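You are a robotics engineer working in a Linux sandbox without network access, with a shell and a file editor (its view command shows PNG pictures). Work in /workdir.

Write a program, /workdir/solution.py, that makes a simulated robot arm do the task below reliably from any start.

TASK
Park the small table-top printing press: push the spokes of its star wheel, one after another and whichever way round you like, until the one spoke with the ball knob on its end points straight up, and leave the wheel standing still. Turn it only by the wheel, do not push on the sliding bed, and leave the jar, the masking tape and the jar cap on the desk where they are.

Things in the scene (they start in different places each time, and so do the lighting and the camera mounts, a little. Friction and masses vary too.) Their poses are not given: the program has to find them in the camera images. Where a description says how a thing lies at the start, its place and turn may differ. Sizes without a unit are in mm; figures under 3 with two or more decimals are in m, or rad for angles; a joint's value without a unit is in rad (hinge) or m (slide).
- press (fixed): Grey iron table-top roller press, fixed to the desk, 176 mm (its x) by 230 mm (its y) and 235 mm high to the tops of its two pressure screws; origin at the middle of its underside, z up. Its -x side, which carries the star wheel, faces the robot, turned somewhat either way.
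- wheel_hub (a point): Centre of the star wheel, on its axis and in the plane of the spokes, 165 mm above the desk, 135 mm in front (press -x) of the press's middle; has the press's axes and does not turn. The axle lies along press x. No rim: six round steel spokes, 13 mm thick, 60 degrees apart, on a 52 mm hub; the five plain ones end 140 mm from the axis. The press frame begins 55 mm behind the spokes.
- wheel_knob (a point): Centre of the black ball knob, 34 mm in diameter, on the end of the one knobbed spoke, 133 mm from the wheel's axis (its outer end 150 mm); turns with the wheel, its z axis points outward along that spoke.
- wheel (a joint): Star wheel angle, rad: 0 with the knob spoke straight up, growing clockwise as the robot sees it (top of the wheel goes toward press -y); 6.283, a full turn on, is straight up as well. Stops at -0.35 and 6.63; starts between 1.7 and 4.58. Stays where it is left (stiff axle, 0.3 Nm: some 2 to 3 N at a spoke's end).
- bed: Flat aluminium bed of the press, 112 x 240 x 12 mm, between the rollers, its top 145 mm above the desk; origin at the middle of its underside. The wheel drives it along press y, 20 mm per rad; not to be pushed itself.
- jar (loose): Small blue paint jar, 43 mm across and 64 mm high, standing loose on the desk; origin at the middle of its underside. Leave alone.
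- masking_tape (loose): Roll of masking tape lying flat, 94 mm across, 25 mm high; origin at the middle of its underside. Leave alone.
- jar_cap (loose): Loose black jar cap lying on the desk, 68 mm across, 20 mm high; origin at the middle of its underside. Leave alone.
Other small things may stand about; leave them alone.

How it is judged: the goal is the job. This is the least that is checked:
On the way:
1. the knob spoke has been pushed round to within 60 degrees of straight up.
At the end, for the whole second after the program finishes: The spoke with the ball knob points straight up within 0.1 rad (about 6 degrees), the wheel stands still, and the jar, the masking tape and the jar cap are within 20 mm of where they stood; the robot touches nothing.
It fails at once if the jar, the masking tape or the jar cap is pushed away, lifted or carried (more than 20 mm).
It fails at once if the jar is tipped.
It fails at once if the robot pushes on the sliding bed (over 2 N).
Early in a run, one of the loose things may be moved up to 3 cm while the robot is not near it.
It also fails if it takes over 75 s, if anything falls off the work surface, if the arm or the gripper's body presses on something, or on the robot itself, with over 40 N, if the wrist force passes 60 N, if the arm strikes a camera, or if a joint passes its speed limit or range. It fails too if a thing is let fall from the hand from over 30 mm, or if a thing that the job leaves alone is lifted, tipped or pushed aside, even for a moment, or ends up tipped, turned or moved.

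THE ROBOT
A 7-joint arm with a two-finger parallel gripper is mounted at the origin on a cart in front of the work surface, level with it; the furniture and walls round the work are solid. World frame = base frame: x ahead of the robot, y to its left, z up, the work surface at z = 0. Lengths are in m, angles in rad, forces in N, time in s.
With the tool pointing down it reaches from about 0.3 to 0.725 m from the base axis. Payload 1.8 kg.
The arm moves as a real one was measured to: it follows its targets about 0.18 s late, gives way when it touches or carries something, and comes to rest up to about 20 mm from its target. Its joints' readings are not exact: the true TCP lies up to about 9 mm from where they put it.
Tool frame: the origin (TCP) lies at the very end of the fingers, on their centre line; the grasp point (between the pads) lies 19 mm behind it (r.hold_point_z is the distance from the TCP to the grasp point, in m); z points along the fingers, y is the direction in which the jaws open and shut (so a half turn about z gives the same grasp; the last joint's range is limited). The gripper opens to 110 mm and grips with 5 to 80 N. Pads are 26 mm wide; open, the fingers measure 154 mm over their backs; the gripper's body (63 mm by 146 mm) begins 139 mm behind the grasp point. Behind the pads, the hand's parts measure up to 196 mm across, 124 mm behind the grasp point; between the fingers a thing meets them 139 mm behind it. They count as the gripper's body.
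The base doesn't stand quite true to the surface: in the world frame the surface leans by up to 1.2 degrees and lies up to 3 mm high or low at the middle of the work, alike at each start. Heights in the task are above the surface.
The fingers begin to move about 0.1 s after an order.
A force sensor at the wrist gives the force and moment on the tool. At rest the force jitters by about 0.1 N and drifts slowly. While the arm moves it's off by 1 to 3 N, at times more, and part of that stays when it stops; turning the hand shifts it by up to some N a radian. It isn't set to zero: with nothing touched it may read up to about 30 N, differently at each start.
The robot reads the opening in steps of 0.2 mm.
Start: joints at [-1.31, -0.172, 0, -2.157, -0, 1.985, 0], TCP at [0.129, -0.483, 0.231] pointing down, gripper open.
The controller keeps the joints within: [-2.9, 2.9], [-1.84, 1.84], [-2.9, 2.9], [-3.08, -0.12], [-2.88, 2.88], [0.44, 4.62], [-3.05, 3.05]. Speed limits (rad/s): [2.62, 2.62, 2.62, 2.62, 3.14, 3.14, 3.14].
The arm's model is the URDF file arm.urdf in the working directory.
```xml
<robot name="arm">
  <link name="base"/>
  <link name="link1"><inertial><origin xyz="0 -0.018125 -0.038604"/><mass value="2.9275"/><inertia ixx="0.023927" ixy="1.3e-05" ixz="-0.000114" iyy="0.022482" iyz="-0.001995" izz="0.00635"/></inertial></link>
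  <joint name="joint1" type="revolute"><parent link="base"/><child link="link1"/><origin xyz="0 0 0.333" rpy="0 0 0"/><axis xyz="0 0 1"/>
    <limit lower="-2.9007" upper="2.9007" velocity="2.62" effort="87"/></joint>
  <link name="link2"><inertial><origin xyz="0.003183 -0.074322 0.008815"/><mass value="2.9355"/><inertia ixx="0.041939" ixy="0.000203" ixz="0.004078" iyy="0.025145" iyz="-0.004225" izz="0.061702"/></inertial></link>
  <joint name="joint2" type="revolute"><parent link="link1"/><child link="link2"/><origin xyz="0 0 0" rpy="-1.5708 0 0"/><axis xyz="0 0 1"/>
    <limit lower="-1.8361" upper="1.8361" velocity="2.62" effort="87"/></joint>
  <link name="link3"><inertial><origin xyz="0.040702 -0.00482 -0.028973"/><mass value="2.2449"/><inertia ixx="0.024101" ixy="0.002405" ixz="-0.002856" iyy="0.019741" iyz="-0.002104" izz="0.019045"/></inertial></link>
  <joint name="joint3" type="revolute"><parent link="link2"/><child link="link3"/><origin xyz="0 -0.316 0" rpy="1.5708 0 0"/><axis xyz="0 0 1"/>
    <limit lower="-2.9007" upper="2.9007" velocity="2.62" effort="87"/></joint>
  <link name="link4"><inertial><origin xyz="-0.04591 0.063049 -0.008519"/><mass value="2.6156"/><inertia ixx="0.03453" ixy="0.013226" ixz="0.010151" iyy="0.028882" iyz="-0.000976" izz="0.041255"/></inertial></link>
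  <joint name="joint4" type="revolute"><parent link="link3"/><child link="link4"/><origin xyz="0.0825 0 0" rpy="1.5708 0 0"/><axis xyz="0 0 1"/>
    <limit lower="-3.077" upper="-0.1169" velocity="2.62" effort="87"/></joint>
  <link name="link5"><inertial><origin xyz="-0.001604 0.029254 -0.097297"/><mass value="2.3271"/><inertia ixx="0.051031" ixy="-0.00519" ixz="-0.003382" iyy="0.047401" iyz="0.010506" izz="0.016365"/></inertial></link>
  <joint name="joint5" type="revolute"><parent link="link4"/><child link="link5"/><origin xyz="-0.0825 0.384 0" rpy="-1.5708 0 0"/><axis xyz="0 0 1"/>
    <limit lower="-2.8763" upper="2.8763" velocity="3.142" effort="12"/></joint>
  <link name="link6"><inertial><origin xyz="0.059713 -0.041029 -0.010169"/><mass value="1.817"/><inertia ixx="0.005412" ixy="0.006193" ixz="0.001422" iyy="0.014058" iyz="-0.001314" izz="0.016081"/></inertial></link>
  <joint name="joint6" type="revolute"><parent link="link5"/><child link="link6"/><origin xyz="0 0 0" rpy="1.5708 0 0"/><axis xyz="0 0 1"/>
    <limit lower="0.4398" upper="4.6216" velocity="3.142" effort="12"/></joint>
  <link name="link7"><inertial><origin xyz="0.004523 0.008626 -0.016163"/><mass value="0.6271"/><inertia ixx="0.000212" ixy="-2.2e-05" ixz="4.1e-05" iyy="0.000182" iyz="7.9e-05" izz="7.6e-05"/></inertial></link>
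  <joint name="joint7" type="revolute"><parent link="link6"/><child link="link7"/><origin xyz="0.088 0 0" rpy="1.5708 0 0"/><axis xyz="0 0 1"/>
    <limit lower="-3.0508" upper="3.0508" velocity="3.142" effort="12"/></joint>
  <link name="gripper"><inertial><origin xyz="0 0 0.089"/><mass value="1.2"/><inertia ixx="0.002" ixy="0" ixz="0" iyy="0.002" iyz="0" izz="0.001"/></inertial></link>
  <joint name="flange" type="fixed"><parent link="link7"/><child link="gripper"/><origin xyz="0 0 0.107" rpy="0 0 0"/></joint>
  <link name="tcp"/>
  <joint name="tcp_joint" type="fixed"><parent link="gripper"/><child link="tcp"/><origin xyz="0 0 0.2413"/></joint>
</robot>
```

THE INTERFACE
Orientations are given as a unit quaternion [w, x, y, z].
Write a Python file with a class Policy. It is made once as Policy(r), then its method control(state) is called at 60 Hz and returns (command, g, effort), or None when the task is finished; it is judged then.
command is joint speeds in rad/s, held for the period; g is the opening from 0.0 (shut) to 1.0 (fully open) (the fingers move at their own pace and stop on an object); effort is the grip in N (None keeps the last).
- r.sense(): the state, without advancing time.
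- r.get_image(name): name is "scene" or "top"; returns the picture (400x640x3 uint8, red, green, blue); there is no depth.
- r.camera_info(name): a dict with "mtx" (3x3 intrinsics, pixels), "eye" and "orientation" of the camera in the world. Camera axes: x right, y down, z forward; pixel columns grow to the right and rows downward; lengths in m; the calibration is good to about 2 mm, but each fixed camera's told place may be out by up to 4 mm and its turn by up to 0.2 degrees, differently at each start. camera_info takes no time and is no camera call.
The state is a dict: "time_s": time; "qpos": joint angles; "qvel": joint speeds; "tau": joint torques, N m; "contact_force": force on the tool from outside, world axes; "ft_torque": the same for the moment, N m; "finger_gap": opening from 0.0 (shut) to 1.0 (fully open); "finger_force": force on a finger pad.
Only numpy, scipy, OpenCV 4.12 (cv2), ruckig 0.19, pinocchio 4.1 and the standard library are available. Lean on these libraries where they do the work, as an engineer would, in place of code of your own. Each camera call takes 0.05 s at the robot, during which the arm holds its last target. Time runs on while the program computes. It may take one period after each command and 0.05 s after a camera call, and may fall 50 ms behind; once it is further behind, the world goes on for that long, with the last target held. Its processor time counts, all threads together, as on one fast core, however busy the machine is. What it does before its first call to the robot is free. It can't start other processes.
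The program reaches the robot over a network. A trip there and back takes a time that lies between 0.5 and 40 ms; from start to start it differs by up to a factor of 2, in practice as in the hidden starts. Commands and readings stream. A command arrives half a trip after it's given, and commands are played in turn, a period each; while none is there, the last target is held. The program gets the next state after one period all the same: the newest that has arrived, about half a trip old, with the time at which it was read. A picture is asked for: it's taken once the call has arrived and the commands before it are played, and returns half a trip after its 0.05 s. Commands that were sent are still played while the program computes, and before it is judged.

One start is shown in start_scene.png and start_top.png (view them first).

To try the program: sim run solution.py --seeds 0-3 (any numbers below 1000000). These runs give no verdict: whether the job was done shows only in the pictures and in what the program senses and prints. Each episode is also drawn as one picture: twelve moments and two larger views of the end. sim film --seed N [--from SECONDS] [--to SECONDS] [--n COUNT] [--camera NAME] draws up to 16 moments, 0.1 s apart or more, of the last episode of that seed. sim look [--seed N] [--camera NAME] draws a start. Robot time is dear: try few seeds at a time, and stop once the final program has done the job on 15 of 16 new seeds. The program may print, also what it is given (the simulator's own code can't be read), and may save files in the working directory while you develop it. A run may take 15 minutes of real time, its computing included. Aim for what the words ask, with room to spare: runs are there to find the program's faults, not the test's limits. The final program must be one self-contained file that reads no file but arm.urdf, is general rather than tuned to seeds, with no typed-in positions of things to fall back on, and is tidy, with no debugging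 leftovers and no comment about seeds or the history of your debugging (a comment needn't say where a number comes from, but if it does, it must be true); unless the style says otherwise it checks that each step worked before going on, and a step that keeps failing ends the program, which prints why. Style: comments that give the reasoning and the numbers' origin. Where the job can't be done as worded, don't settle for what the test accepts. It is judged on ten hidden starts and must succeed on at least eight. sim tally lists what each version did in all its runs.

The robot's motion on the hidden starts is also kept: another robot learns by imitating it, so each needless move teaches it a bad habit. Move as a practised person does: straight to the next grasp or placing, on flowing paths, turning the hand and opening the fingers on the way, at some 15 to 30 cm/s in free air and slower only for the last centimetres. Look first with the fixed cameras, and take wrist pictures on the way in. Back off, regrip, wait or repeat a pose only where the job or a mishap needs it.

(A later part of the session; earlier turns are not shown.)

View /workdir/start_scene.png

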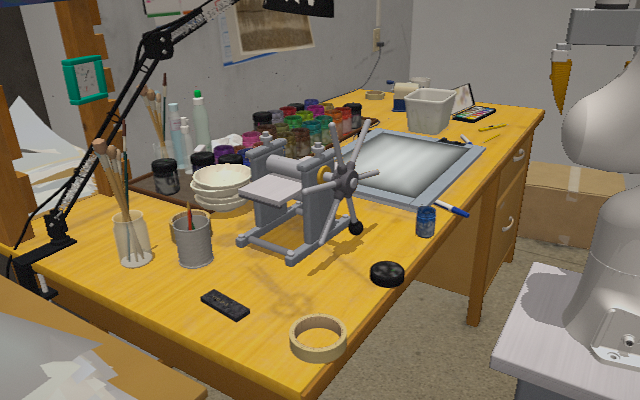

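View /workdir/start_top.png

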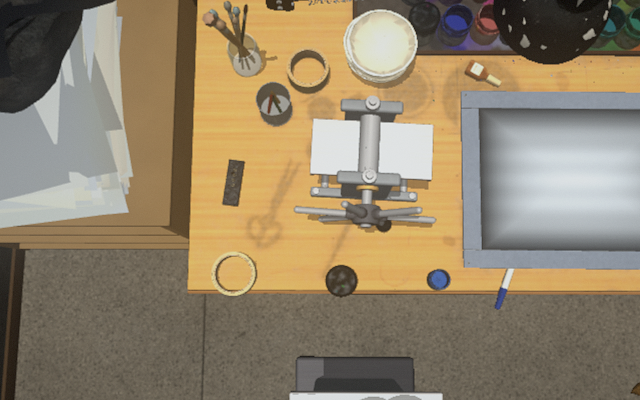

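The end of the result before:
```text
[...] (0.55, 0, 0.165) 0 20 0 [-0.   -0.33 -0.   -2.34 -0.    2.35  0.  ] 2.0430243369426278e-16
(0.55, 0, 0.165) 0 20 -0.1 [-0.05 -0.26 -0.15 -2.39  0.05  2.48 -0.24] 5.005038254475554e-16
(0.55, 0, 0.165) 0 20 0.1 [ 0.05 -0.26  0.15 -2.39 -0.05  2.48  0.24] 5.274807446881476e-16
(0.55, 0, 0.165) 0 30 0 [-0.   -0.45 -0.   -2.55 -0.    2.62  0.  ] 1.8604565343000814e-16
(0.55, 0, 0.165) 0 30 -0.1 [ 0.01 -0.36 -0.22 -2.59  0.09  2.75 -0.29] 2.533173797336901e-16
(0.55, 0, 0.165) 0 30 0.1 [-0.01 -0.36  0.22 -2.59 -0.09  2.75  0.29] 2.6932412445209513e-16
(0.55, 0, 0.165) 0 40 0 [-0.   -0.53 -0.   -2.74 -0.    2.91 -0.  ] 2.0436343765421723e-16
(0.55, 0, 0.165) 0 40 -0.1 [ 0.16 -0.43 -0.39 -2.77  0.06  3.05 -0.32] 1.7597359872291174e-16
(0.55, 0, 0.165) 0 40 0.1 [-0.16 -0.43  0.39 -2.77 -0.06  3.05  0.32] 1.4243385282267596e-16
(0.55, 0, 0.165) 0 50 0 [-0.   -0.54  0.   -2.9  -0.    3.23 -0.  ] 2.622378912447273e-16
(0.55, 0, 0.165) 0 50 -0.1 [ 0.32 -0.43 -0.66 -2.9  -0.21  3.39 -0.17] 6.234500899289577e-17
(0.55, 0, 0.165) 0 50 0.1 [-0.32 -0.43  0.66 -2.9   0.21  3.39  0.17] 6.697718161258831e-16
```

```bash
cd /workdir; python3 - <<'E'
s=open('vision.py').read()
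s=s.replace("np.array([x, 0, 0.200]), np.array([0.011, 0.057, 0.006])","np.array([x, 0, 0.1985]), np.array([0.0105, 0.0595, 0.0065])")
s=s.replace("np.array([0.009, 0.050, 0.088])","np.array([0.008, 0.049, 0.088])")
s=s.replace("np.array([x, 0, 0.009]), np.array([0.009, 0.115, 0.009])","np.array([x, 0, 0.010]), np.array([0.010, 0.114, 0.010])")
s+='''
    def track(self, views, angles, hand):
        """Re-measure only the wheel angle, which lies within `angles`, with the arm's rods `hand` in the way."""
        self.state[self.ANGLE] = self.search_angle(views, angles, hand)
        for reach in (2, 1.5):
            self.support = self.refine(views, reach, True, hand, free=[self.ANGLE])
'''
open('vision.py','w').write(s)
E
cat > motion.py <<'E'

# ---------------------------------------------------------------- the arm
DT = 1 / 60
LAG = 0.18


class Arm:
    """Kinematics, and a follower that trims the arm's steady offset from its targets."""

    POSTURE = np.array([0, -0.6, 0, -2.6, 0, 2.3, 0])
    LOW = np.array([-2.9, -1.84, -2.9, -3.08, -2.88, 0.44, -3.05]) + 0.03
    HIGH = np.array([2.9, 1.84, 2.9, -0.12, 2.88, 4.62, 3.05]) - 0.03
    MAX_SPEED = 1.5
    TRIM_GAIN, MAX_TRIM = 2.0, 0.06

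    def __init__(self):
        self.model = pin.buildModelFromUrdf("arm.urdf")
        self.data = self.model.createData()
        self.tcp = self.model.getFrameId("tcp")

    def start(self, state):
        self.wanted = state["qpos"].copy()
        self.target = self.wanted.copy()
        self.trim = np.zeros(7)
        self.history = deque([(state["time_s"], self.wanted)], maxlen=60)

    def pose(self, q):
        pin.framesForwardKinematics(self.model, self.data, q)
        return self.data.oMf[self.tcp].copy()

    def rods(self, q):
        """Generous world-frame rods round fingers, gripper body, wrist and forearm."""
        tool = self.pose(q)
        at = lambda y, back: tool.act(np.array([0, y, -back]))
        elbow, wrist = (self.data.oMi[j].translation.copy() for j in (4, 6))
        return [(at(0, 0.01), at(0, 0.06), 0.022), (at(0, 0.07), at(0, 0.15), 0.035),
                (at(-0.045, 0.19), at(0.045, 0.19), 0.055), (at(0, 0.22), at(0, 0.38), 0.06), (wrist, elbow, 0.08)]

    def follow(self, state, position, rotation):
        """Joint speeds for one period toward a tool pose."""
        q = self.wanted
        J = pin.computeFrameJacobian(self.model, self.data, q, self.tcp, pin.LOCAL_WORLD_ALIGNED)
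        tool = self.pose(q)
        error = np.r_[position - tool.translation, pin.log3(rotation @ tool.rotation.T)]
        inverse = np.linalg.pinv(J)
        step = inverse @ error
        settle = (np.eye(7) - inverse @ J) @ (self.POSTURE - q)
        self.wanted = np.clip(q + step + 2.0 * np.linalg.norm(step) * settle, self.LOW, self.HIGH)

        times, qs = zip(*self.history)
        due = np.array([np.interp(state["time_s"] - LAG, times, joint) for joint in np.transpose(qs)])
        self.history.append((state["time_s"], self.wanted))
        self.trim = np.clip(self.trim + self.TRIM_GAIN * DT * (due - state["qpos"]), -self.MAX_TRIM, self.MAX_TRIM)
        speed = (np.clip(self.wanted + self.trim, self.LOW, self.HIGH) - self.target) / DT
        speed /= max(1, np.abs(speed).max() / self.MAX_SPEED)
        self.target = self.target + speed * DT
        return speed


# ---------------------------------------------------------------- paths
# A hand pose is (x, y, z, yaw, tilt, lean) in the press frame.
TILT = np.radians(25)
TIP_RADIUS = 0.108
TIP_DEPTH = 0.004
AIR_SPEED, PUSH_SPEED, END_SPEED = 0.28, 0.16, 0.06
DOWN = np.diag([1.0, -1.0, -1.0])


def hand_rotation(pose):
    return Rotation.from_euler("ZXY", [pose[3], pose[5], -pose[4]]).as_matrix() @ DOWN


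def on_wheel(way, phase, depth=TIP_DEPTH, radius=TIP_RADIUS):
    """Hand pose with the tip `phase` past the top of the wheel, counted the way it is being turned."""
    tip = HUB + radius * radial(way * phase) + [depth, 0, 0]
    return np.r_[tip, 0, TILT, way * 0.25 * (phase - PITCH)]


def bezier(*poses):
    return BPoly(np.array(poses)[:, None, :], [0, 1])(np.linspace(0, 1, 60))


def timed(legs):
    """Poses at 60 Hz along legs of (poses, speed at start, speed at end), corners and ends smoothed."""
    poses = np.concatenate([leg[0] for leg in legs])
    speed = np.concatenate([np.linspace(v0, v1, len(p)) for p, v0, v1 in legs])
    length = np.linalg.norm(np.diff(poses, axis=0) * [1, 1, 1, 0.1, 0.1, 0.1], axis=1)
    t = np.r_[0, np.cumsum(length / speed[1:] + 1e-9)]
    ticks = np.arange(-8, t[-1] / DT + 9) * DT
    path = np.stack([np.interp(ticks, t, column) for column in poses.T], 1)
    return gaussian_filter1d(path, 4, axis=0, mode="nearest", radius=8)


class Policy:
    def __init__(self, r):
        self.r = r
        self.arm = Arm()
        self.steps = self.run()

    def control(self, state):
        self.state = state
        speed = next(self.steps, None)
        return None if speed is None else (speed, 0.0, 20.0)

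    def views(self, *names):
        return [View(self.r.get_image(name), self.r.camera_info(name)) for name in names]

    def hand_pose(self, q):
        tool = self.arm.pose(q)
        yaw, lean, tilt = Rotation.from_matrix(self.press.R.T @ tool.rotation @ DOWN).as_euler("ZXY")
        return np.r_[self.press.to_press(tool.translation), yaw, -tilt, lean]

    def tip_phase(self, way):
        _, y, z = self.hand_pose(self.state["qpos"])[:3] - HUB
        return way * np.arctan2(-y, z)

    def move(self, path):
        for pose in path:
            self.pose = pose
            yield self.arm.follow(self.state, self.press.to_world(pose[:3]), self.press.R @ hand_rotation(pose))

    def look(self, names, angles):
        hand = [(self.press.to_press(a), self.press.to_press(b), radius) for a, b, radius in self.arm.rods(self.state["qpos"])]
        self.press.track(self.views(*names), angles, hand)

    def run(self):
        self.press = press = Press(self.views("scene", "top"))
        print("press", press.state.round(3), press.support)
        yield np.zeros(7)
        self.arm.start(self.state)
        self.pose = self.hand_pose(self.state["qpos"])
        way = 1 if press.angle > np.pi else -1
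        goal = np.pi * (1 + way)
        lead = 0.09
        for k in (2, 1):
            start = k * PITCH - way * (goal - press.angle)
            entry = start - 0.26 - 0.15 * max(0, -start)
            end = PITCH - lead
            inside = on_wheel(way, entry)
            out = np.array([-1.0, 0, 0, 0, 0, 0])
            up = np.array([0, 0, 1.0, 0, 0, 0])
            if k == 2:
                legs = [(bezier(self.pose, inside + 0.10 * out + 0.06 * up, inside + 0.05 * out + 0.03 * up, inside), AIR_SPEED + 0.04, AIR_SPEED - 0.1)]
            else:
                legs = [(bezier(self.pose, on_wheel(way, end - 0.2, -0.07, 0.12), on_wheel(way, entry - 0.1, -0.09, 0.125), inside), 0.22, 0.18)]
            arc = lambda a, b: np.array([on_wheel(way, p) for p in np.linspace(a, b, 30)])
            legs += [(arc(entry, end - 0.2), 0.13, PUSH_SPEED), (arc(end - 0.2, end), PUSH_SPEED, END_SPEED)]
            yield from self.move(timed(legs))
            yield from self.move([self.pose] * 14)
            expected = goal - way * (k - 1) * PITCH
            self.look(["scene"], expected + np.arange(-0.45, 0.45, 0.03))
            phase = self.tip_phase(way)
            lead = PITCH + way * (press.angle - expected) - phase
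            print("k", k, "t", self.state["time_s"], "err", way * (press.angle - expected), "phase err", phase - end, "lead", lead, "support", press.support, (self.hand_pose(self.state["qpos"]) - self.pose).round(4))
        yield from self.move(timed([(bezier(self.pose, on_wheel(way, end - 0.15, -0.01, 0.125), on_wheel(way, end - 0.25, -0.05, 0.16)), 0.15, 0.2)]))
        yield from self.move([self.pose] * 12)
        self.look(["scene", "top"], goal + np.arange(-0.45, 0.45, 0.03))
        print("final", way * (press.angle - goal), press.support)
E
cat > logger.py <<'E'


import pickle, time
_P = Policy
class _R:
    def __init__(s, r, log): s.r, s.log = r, log
    def get_image(s, n):
        im = s.r.get_image(n); s.log['im'].append((n, im, s.r.camera_info(n), len(s.log['st']))); return im
    def __getattr__(s, a): return getattr(s.r, a)
class Policy(_P):
    def __init__(s, r):
        s.log = {'im': [], 'st': []}
        _P.__init__(s, _R(r, s.log))
    def control(s, st):
        c = _P.control(s, st)
        a = s.arm
        if hasattr(a, 'wanted'): s.log['st'].append((dict(st), a.wanted.copy(), a.target.copy()))
        if c is None:
            s.log['press'] = s.press.state
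            f = 'data/run_%d.pkl' % (abs(s.log['im'][0][2]['eye'][0]) * 1e7)
            pickle.dump(s.log, open(f, 'wb')); print(f)
        return c
E
cat > mk.sh <<'E'
(echo "from collections import deque
import pinocchio as pin
from scipy.interpolate import BPoly
from scipy.ndimage import gaussian_filter1d"; cat vision.py motion.py logger.py) > dev.py
E
sh mk.sh; sim run dev.py --seeds 0-1
```

```text
seed 0: ran (9.45 s, 0.15 s of it while the program computed)
  peaks (forces smoothed over 0.04 s; joint_speed as a share of its limit): {'wrist_N': 4.58, 'joint_speed': 0.49}
  printed:
    press [ 5.610e-01  2.900e-02 -0.000e+00 -1.000e-03 -1.300e-02 -2.300e-01
      4.045e+00  1.780e+00 -9.000e-03 -1.366e+00 -1.652e+00] 0.80859375
    k 2 t 4.4667 err 0.06035606761121137 phase err 0.04438363566273107 lead 0.10597243194848027 support 0.7898550724637681 [-0.0063 -0.0023 -0.0042  0.0072  0.0072  0.0035]
    k 1 t 6.9833 err 0.057534338821113806 phase err 0.05386378833196204 lead 0.10964298243763204 support 0.7588652482269503 [-0.006  -0.0062 -0.0029  0.0012  0.0067 -0.0035]
    final 0.05486985317045345 0.8388429752066116
    data/run_365845.pkl
seed 1: ran (9.75 s, 0.22 s of it while the program computed)
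  peaks (forces smoothed over 0.04 s; joint_speed as a share of its limit): {'wrist_N': 6.33, 'joint_speed': 0.49}
  printed:
    press [ 6.070e-01  1.480e-01 -2.000e-03 -3.000e-03 -1.500e-02  1.450e-01
      2.596e+00 -4.770e-01 -9.000e-02 -2.948e+00  1.951e+00] 0.915129151291513
    k 2 t 4.6917 err 0.05912261285499132 phase err 0.051177716866879996 lead 0.09794489598811129 support 0.956989247311828 [-0.0058  0.0054 -0.0032  0.0016  0.0041 -0.0004]
    k 1 t 7.275 err 0.07465316541918014 phase err 0.06205948559785224 lead 0.11053857580943927 support 0.9148936170212766 [-0.0014  0.0097 -0.0019  0.0054 -0.0046  0.0059]
    final 0.0757983742616319 0.9495412844036697
    data/run_518210.pkl
seed 0 drawn, picture: /workdir/pics/film_18_0.png
seed 1 drawn, picture: /workdir/pics/film_18_1.png
2 run
```

View /workdir/pics/film_18_0.png

```bash
cd /workdir; python3 -c "import matplotlib; print(matplotlib.__version__)"; cat > plot.py <<'E'
import pickle,sys,numpy as np,cv2,pinocchio as pin
m=pin.buildModelFromUrdf('arm.urdf');d=m.createData();f=m.getFrameId('tcp')
def fk(q): pin.framesForwardKinematics(m,d,q);return d.oMf[f].translation.copy()
def panel(t,Y,title,W=950,H=230):
    im=np.full((H,W,3),255,np.uint8);lo,hi=np.min(Y),np.max(Y);hi+=1e-9
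    C=[(0,0,255),(0,160,0),(255,0,0),(0,160,200),(200,0,200),(200,200,0),(0,0,0)]
    X=lambda t_:(t_/t[-1]*(W-1));Yp=lambda y:(H-8-(y-lo)/(hi-lo)*(H-25))
    for s in range(int(t[-1])+1):cv2.line(im,(int(X(s)),0),(int(X(s)),H),(220,220,220))
    cv2.line(im,(0,int(Yp(0))),(W,int(Yp(0))),(180,180,180))
    for i,y in enumerate(np.array(Y).T):cv2.polylines(im,[np.c_[X(t),Yp(y)].astype(np.int32)],False,C[i],1,cv2.LINE_AA)
    cv2.putText(im,'%s [%.3f %.3f]'%(title,lo,hi),(5,14),0,.5,(0,0,0));return im
cols=[]
for fn in sys.argv[1:]:
    L=pickle.load(open(fn,'rb'));S=L['st']
    t=np.array([s[0]['time_s'] for s in S]);q=np.array([s[0]['qpos'] for s in S]);w=np.array([s[1] for s in S]);g=np.array([s[2] for s in S])
    F=np.array([s[0]['contact_force'] for s in S]);x=np.array([fk(a) for a in q]);xw=np.array([fk(a) for a in w])
    dl=lambda a,lag:np.array([np.interp(t-lag,t,c) for c in a.T]).T
    for j in range(7):
        lags=np.arange(0,.4,.01);e=[np.std(dl(g,l)[:,j]-q[:,j]) for l in lags];print(j,lags[np.argmin(e)],round(min(e),4),end=' | ')
    print()
    sp=lambda a:np.r_[0,np.linalg.norm(np.diff(a,axis=0),axis=1)*60]
    cols.append(np.vstack([panel(t,q-q.mean(0),'q'),panel(t,q-dl(g,.18),'q-target(lag)'),panel(t,g-w,'trim'),panel(t,x-dl(xw,.18),'x-xw(lag)'),panel(t,np.c_[sp(x),sp(xw)].clip(0,.5),'speed'),panel(t,F-F[0],'F')]))
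cv2.imwrite('z.png',np.hstack(cols))
E
python3 plot.py data/run_365845.pkl data/run_518210.pkl
```

View /workdir/z.png

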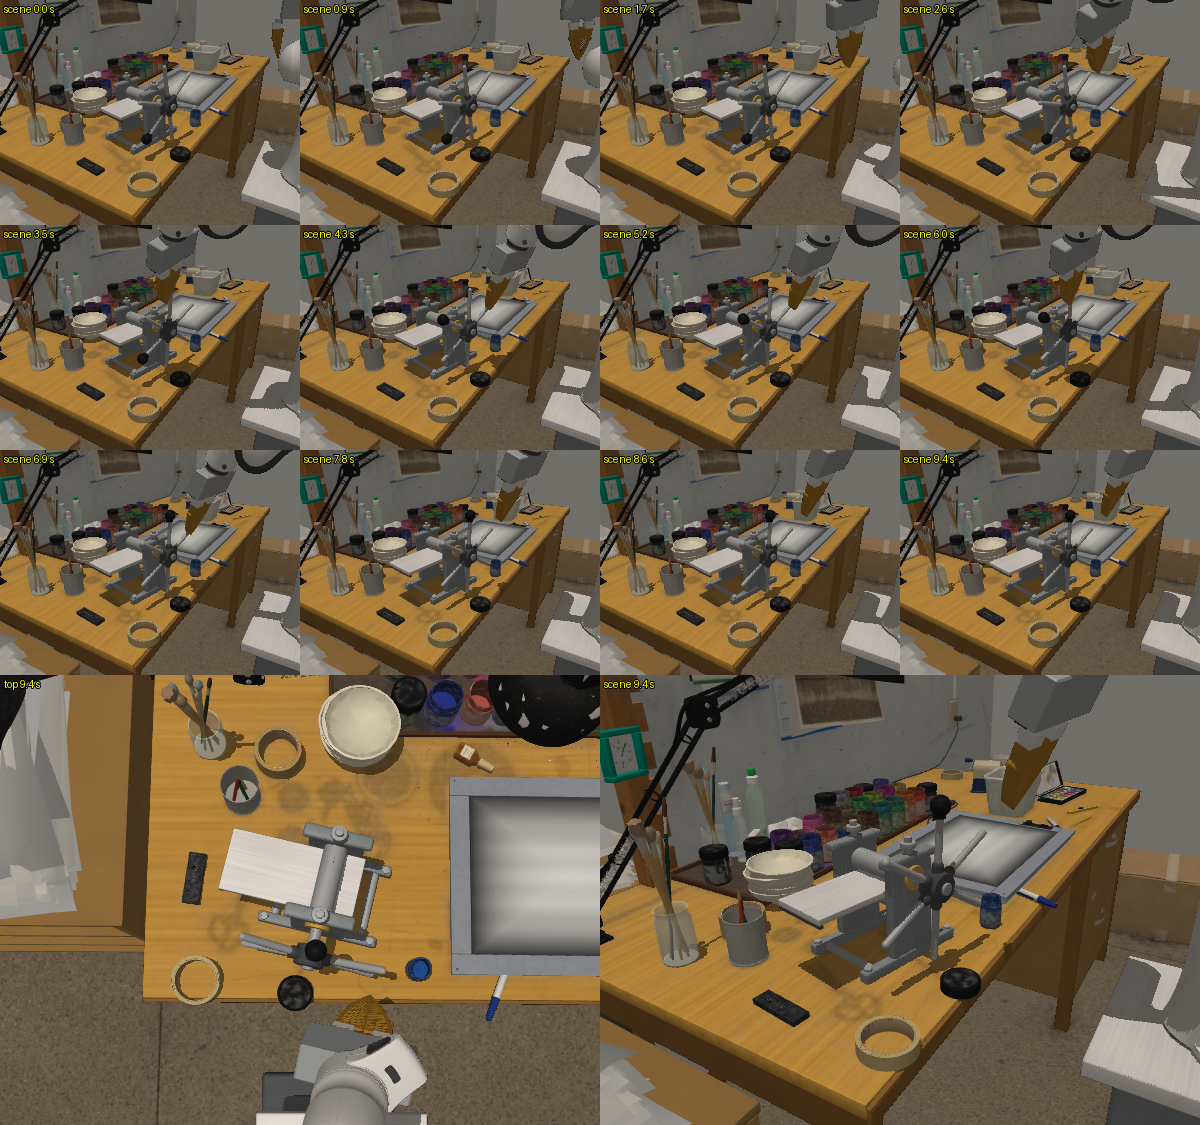

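```text
0 0.23 0.0094 | 1 0.29 0.0144 | 2 0.22 0.0104 | 3 0.29 0.0135 | 4 0.25 0.0153 | 5 0.24 0.0125 | 6 0.25 0.012 | 
0 0.23 0.0124 | 1 0.29 0.0131 | 2 0.23 0.0124 | 3 0.3 0.0111 | 4 0.25 0.014 | 5 0.24 0.013 | 6 0.24 0.0124 | 
Traceback (most recent call last):
  File "<string>", line 1, in <module>
    import matplotlib; print(matplotlib.__version__)
    ^^^^^^^^^^^^^^^^^
ModuleNotFoundError: No module named 'matplotlib'
```

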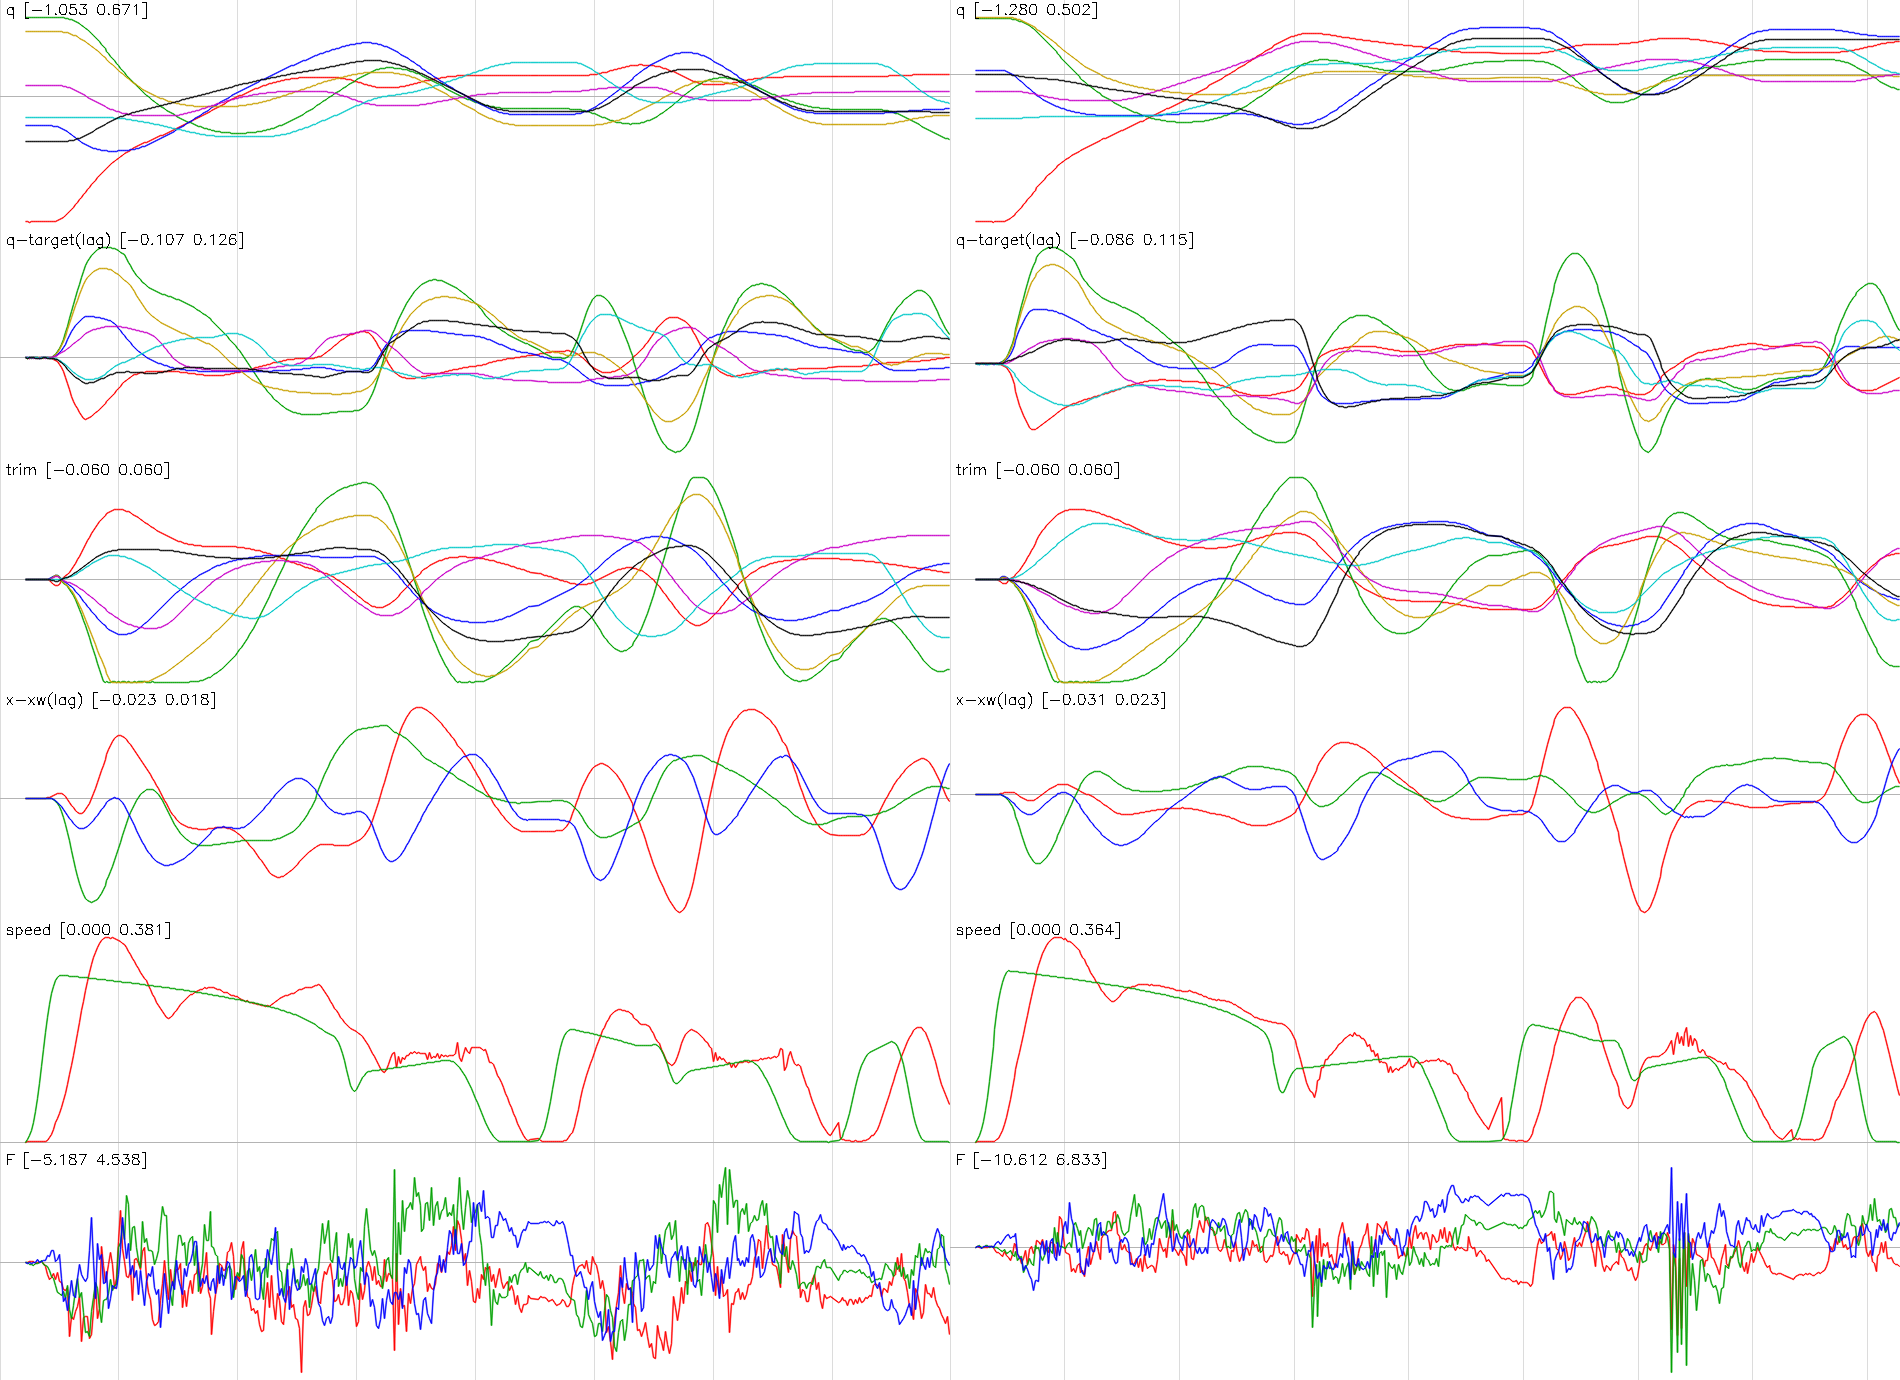

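```bash
cd /workdir; cat > ident.py <<'E'
import pickle,sys,numpy as np,pinocchio as pin
from scipy.ndimage import gaussian_filter1d as G
np.set_printoptions(precision=4,suppress=True,linewidth=200)
m=pin.buildModelFromUrdf('arm.urdf');d=m.createData()
D=[]
for fn in sys.argv[1:]:
    S=pickle.load(open(fn,'rb'))['st']
    t=np.array([s[0]['time_s'] for s in S]);q=np.array([s[0]['qpos'] for s in S]);g=np.array([s[2] for s in S]);v=np.array([s[0]['qvel'] for s in S])
    v=G(v,1,axis=0);a=np.gradient(v,axis=0)*60
    tau=np.array([pin.rnea(m,d,q[i],v[i],a[i])-pin.computeGeneralizedGravity(m,d,q[i]) for i in range(len(t))])
    D.append((t,q,g,v,a,tau));print(np.unique(np.diff(t).round(3),return_counts=True))
for dl in(0,.02,.04,.06,.08):
  print('delay',dl)
  for j in range(7):
    A=[];B=[]
    for t,q,g,v,a,tau in D:
        k=abs(v[:,j])>.03
        A.append(np.c_[v[:,j],np.sign(v[:,j]),tau[:,j],a[:,j],np.ones(len(t))][k]);B.append((np.interp(t-dl,t,g[:,j])-q[:,j])[k])
    A=np.vstack(A);B=np.concatenate(B);x=np.linalg.lstsq(A,B,rcond=None)[0];print(j,x,np.std(A@x-B).round(4))
E
python3 ident.py data/run_365845.pkl data/run_518210.pkl
```

```text
(array([0.017, 0.067]), array([458,   2]))
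(array([0.017, 0.067, 0.117]), array([472,   1,   1]))
delay 0
0 [ 0.1986  0.01   -0.0008  0.0199 -0.0003] 0.0128
1 [ 0.2204  0.0252 -0.0055  0.0399 -0.0076] 0.0153
2 [ 0.1967  0.0142  0.0078  0.0147 -0.0018] 0.0106
3 [ 0.2454  0.0125 -0.0125  0.0344 -0.0073] 0.0102
4 [ 0.193   0.0159 -0.0023  0.0129  0.0034] 0.0085
5 [ 0.1619  0.0248 -0.0204  0.0159 -0.0042] 0.0098
6 [ 0.1955  0.0189 -0.6444  0.0166 -0.0042] 0.0088
delay 0.02
0 [ 0.1829  0.0095  0.0008  0.0166 -0.0004] 0.0108
1 [ 0.2095  0.0237 -0.0036  0.0339 -0.0076] 0.0123
2 [ 0.1802  0.0137  0.0065  0.0119 -0.0022] 0.0094
3 [ 0.2322  0.0118 -0.0112  0.0298 -0.0068] 0.0092
4 [ 0.1775  0.0157 -0.0009  0.0102  0.0034] 0.0081
5 [ 0.1507  0.0233 -0.018   0.0134 -0.0044] 0.0091
6 [ 0.1797  0.0183 -0.4908  0.0136 -0.0044] 0.0077
delay 0.04
0 [ 0.1666  0.009   0.0024  0.0132 -0.0006] 0.0092
1 [ 0.1978  0.0221 -0.002   0.0283 -0.0075] 0.0099
2 [ 0.1634  0.0132  0.0055  0.0092 -0.0025] 0.0086
3 [ 0.2183  0.0111 -0.01    0.0254 -0.0062] 0.0087
4 [0.1611 0.0155 0.001  0.0076 0.0034] 0.0079
5 [ 0.1384  0.0218 -0.0156  0.011  -0.0045] 0.0087
6 [ 0.1632  0.0177 -0.351   0.0108 -0.0045] 0.0068
delay 0.06
0 [ 0.1497  0.0085  0.0037  0.01   -0.0007] 0.0082
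1 [ 0.1853  0.0206 -0.0007  0.0231 -0.0075] 0.0083
2 [ 0.1462  0.0125  0.0049  0.0066 -0.0027] 0.0082
3 [ 0.2037  0.0105 -0.0086  0.021  -0.0056] 0.0086
4 [0.1438 0.0153 0.0032 0.0051 0.0034] 0.0078
5 [ 0.1252  0.0205 -0.0132  0.0087 -0.0045] 0.0085
6 [ 0.1462  0.0171 -0.2269  0.0082 -0.0047] 0.0063
delay 0.08
0 [ 0.1322  0.0081  0.0049  0.0068 -0.0008] 0.0076
1 [ 0.172   0.0191  0.0003  0.0182 -0.0074] 0.0075
2 [ 0.1286  0.0118  0.0045  0.004  -0.0028] 0.008
3 [ 0.1884  0.0098 -0.0073  0.0169 -0.0051] 0.0087
4 [0.1256 0.0151 0.0059 0.0027 0.0034] 0.0078
5 [ 0.1111  0.0193 -0.011   0.0065 -0.0044] 0.0084
6 [ 0.1287  0.0165 -0.1189  0.0058 -0.0048] 0.006
```

```bash
cd /workdir; cat > ident2.py <<'E'
import pickle,sys,numpy as np,pinocchio as pin,cv2
from scipy.ndimage import gaussian_filter1d as G
from scipy.optimize import least_squares
exec(open('plot.py').read().split('cols=[]')[0])
np.set_printoptions(precision=4,suppress=True,linewidth=200)
D=[]
for fn in sys.argv[1:]:
    S=pickle.load(open(fn,'rb'))['st']
    t=np.array([s[0]['time_s'] for s in S]);q=np.array([s[0]['qpos'] for s in S]);g=np.array([s[2] for s in S]);v=np.array([s[0]['qvel'] for s in S])
    v=G(v,1,axis=0);a=np.gradient(v,axis=0)*60
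    D.append((t,q,g,v,a,np.gradient(q,axis=0)*60))
def dahl(q,w):
    z=np.zeros(len(q))
    for i in range(1,len(q)):
        dq=q[i]-q[i-1];s=np.sign(dq);z[i]=s+(z[i-1]-s)*np.exp(-abs(dq)/w)
    return z
P=[]
for j in range(7):
    def parts(x,dd):
        t,q,g,v,a,vq=dd
        return np.interp(t-x[0],t,g[:,j])-q[:,j]-x[1]*v[:,j]-x[2]*a[:,j], x[3]*dahl(q[:,j],np.exp(x[4]))+x[5]
    r=least_squares(lambda x:np.concatenate([np.subtract(*parts(x,dd)) for dd in D]),[.06,.15,.005,.015,-6,0],bounds=([0,0,-1,0,-9,-1],[.25,1,1,1,0,1]))
    print(j,r.x,np.exp(r.x[4]).round(4),np.std(r.fun).round(4))
    P.append(np.hstack([panel(dd[0],np.c_[(*parts(r.x,dd),dd[3][:,j]*.05,dd[5][:,j]*.05)],'j%d'%j,H=200) for dd in D[:2]]))
cv2.imwrite('z.png',np.vstack(P))
E
python3 ident2.py data/run_365845.pkl data/run_518210.pkl
```

View /workdir/z.png

```text
0 [ 0.2144  0.     -0.0026  0.0106 -8.2258 -0.0024] 0.0003 0.0076
1 [ 0.09    0.1672  0.0168  0.0173 -9.     -0.0065] 0.0001 0.0078
2 [ 0.1065  0.103   0.0023  0.0107 -9.     -0.0025] 0.0001 0.0083
3 [ 0.1315  0.1477  0.0061  0.0077 -9.     -0.0022] 0.0001 0.01
4 [ 0.1938  0.     -0.0031  0.0181 -6.3511  0.0028] 0.0017 0.008
5 [ 0.1986  0.     -0.0006  0.0178 -5.848  -0.0021] 0.0029 0.0097
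6 [ 0.1539  0.0559 -0.0006  0.0167 -7.652  -0.0054] 0.0005 0.0069
```

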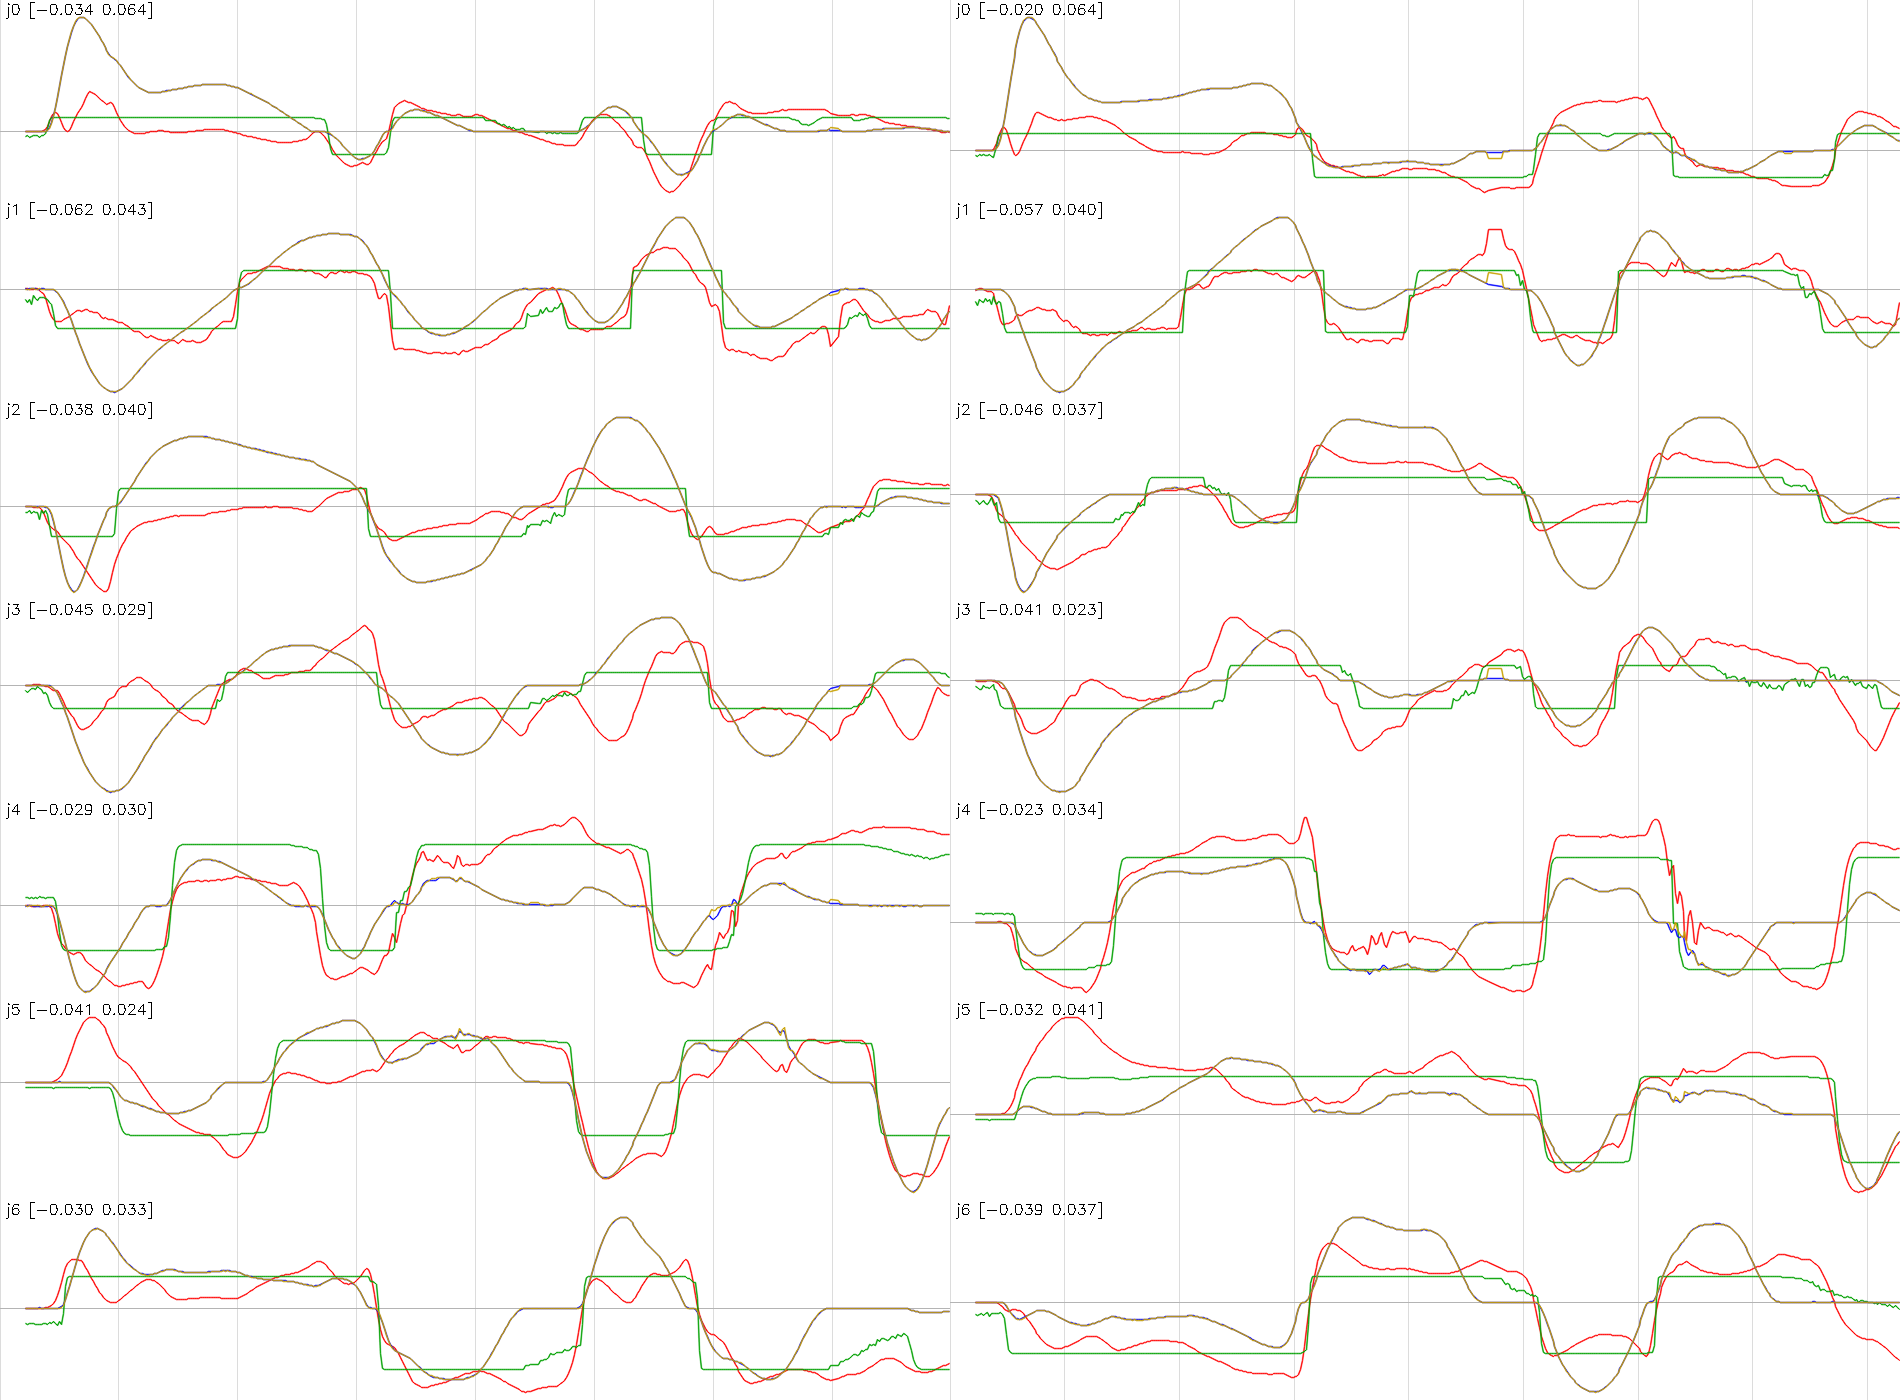

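```bash
cd /workdir; cat > ident3.py <<'E'
import pickle,sys,numpy as np,pinocchio as pin,cv2
from scipy.ndimage import gaussian_filter1d as G
from scipy.optimize import least_squares
exec(open('plot.py').read().split('cols=[]')[0])
np.set_printoptions(precision=3,suppress=True,linewidth=200)
D=[];fl=m.getFrameId('gripper')
for fn in sys.argv[1:]:
    S=pickle.load(open(fn,'rb'))['st']
    t=np.array([s[0]['time_s'] for s in S]);q=np.array([s[0]['qpos'] for s in S]);g=np.array([s[2] for s in S]);v=np.array([s[0]['qvel'] for s in S])
    F=np.array([s[0]['contact_force'] for s in S]);F=G(F-F[0],3,axis=0)
    T=np.array([s[0]['tau'] for s in S])
    v=G(v,1,axis=0);a=np.gradient(v,axis=0)*60
    tau=np.array([pin.rnea(m,d,q[i],v[i],a[i])-pin.computeGeneralizedGravity(m,d,q[i]) for i in range(len(t))])
    J=np.array([pin.computeFrameJacobian(m,d,x,fl,pin.LOCAL_WORLD_ALIGNED) for x in q])
    Jt=np.array([pin.computeFrameJacobian(m,d,x,f,pin.LOCAL_WORLD_ALIGNED) for x in q])
    D.append((t,q,g,v,a,tau,J,np.einsum('nij,ni->nj',Jt[:,:3],F),Jt))
def res(x,dd):
    t,q,g,v,a,tau,J,ext,Jt=dd
    Kq,Dq,fr,c=x[:7],x[7:14],x[14:21],x[21:28];kx,kr,dx,dr,dl,arm,ef=x[28:]
    K=np.einsum('nij,i,nik->njk',J,[kx]*3+[kr]*3,J)+np.diag(Kq);B=np.einsum('nij,i,nik->njk',J,[dx]*3+[dr]*3,J)+np.diag(Dq)
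    e=np.array([np.interp(t-dl,t,c_) for c_ in g.T]).T-q
    r=np.einsum('nij,nj->ni',K,e)-np.einsum('nij,nj->ni',B,v)-tau-arm*a-fr*np.sign(v)-c+ef*ext
    return r*(abs(v)>.03),K
x0=np.r_[40,30,50,25,35,25,10,4,6,5,5,3,2,1,[.5]*7,[0]*7,400,15,37,2,.05,.1,1]
for free in (np.r_[14:28,32,33],np.r_[0:34]):
    def fn(y):
        x=x0.copy();x[free]=y;return np.concatenate([res(x,dd)[0].ravel() for dd in D])
    r=least_squares(fn,x0[free],x_scale=np.maximum(abs(x0[free]),.1));x=x0.copy();x[free]=r.x
    print(x[:28].reshape(4,7),x[28:],r.fun.reshape(-1,7).std(0),sep='\n')
    print('rad',np.concatenate([np.linalg.solve(res(x,dd)[1],res(x,dd)[0][...,None])[...,0] for dd in D]).std(0))
E
python3 ident3.py data/run_365845.pkl data/run_518210.pkl
```

```text
[[40.    30.    50.    25.    35.    25.    10.   ]
 [ 4.     6.     5.     5.     3.     2.     1.   ]
 [ 0.753  0.776  1.363  0.725  0.94   0.82   0.378]
 [ 0.4   -0.883  0.074  0.319  0.229 -0.155 -0.035]]
[400.     15.     37.      2.      0.089   0.047   1.   ]
[0.527 0.489 0.503 0.671 0.318 0.417 0.049]
rad [0.006 0.006 0.005 0.006 0.006 0.008 0.003]
[[18.24  19.556 26.741 12.67   4.641 11.407  1.988]
 [ 2.     4.837  3.881  3.444  1.799  0.921  0.185]
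 [ 0.477  0.41   0.619  0.506  0.013  0.485  0.132]
 [ 0.401 -0.79   0.157  0.363  0.134 -0.114 -0.053]]
[407.802   8.338  45.098   1.004   0.072   0.004   1.   ]
[0.489 0.48  0.326 0.636 0.198 0.377 0.054]
rad [0.01  0.007 0.007 0.007 0.019 0.016 0.013]
```

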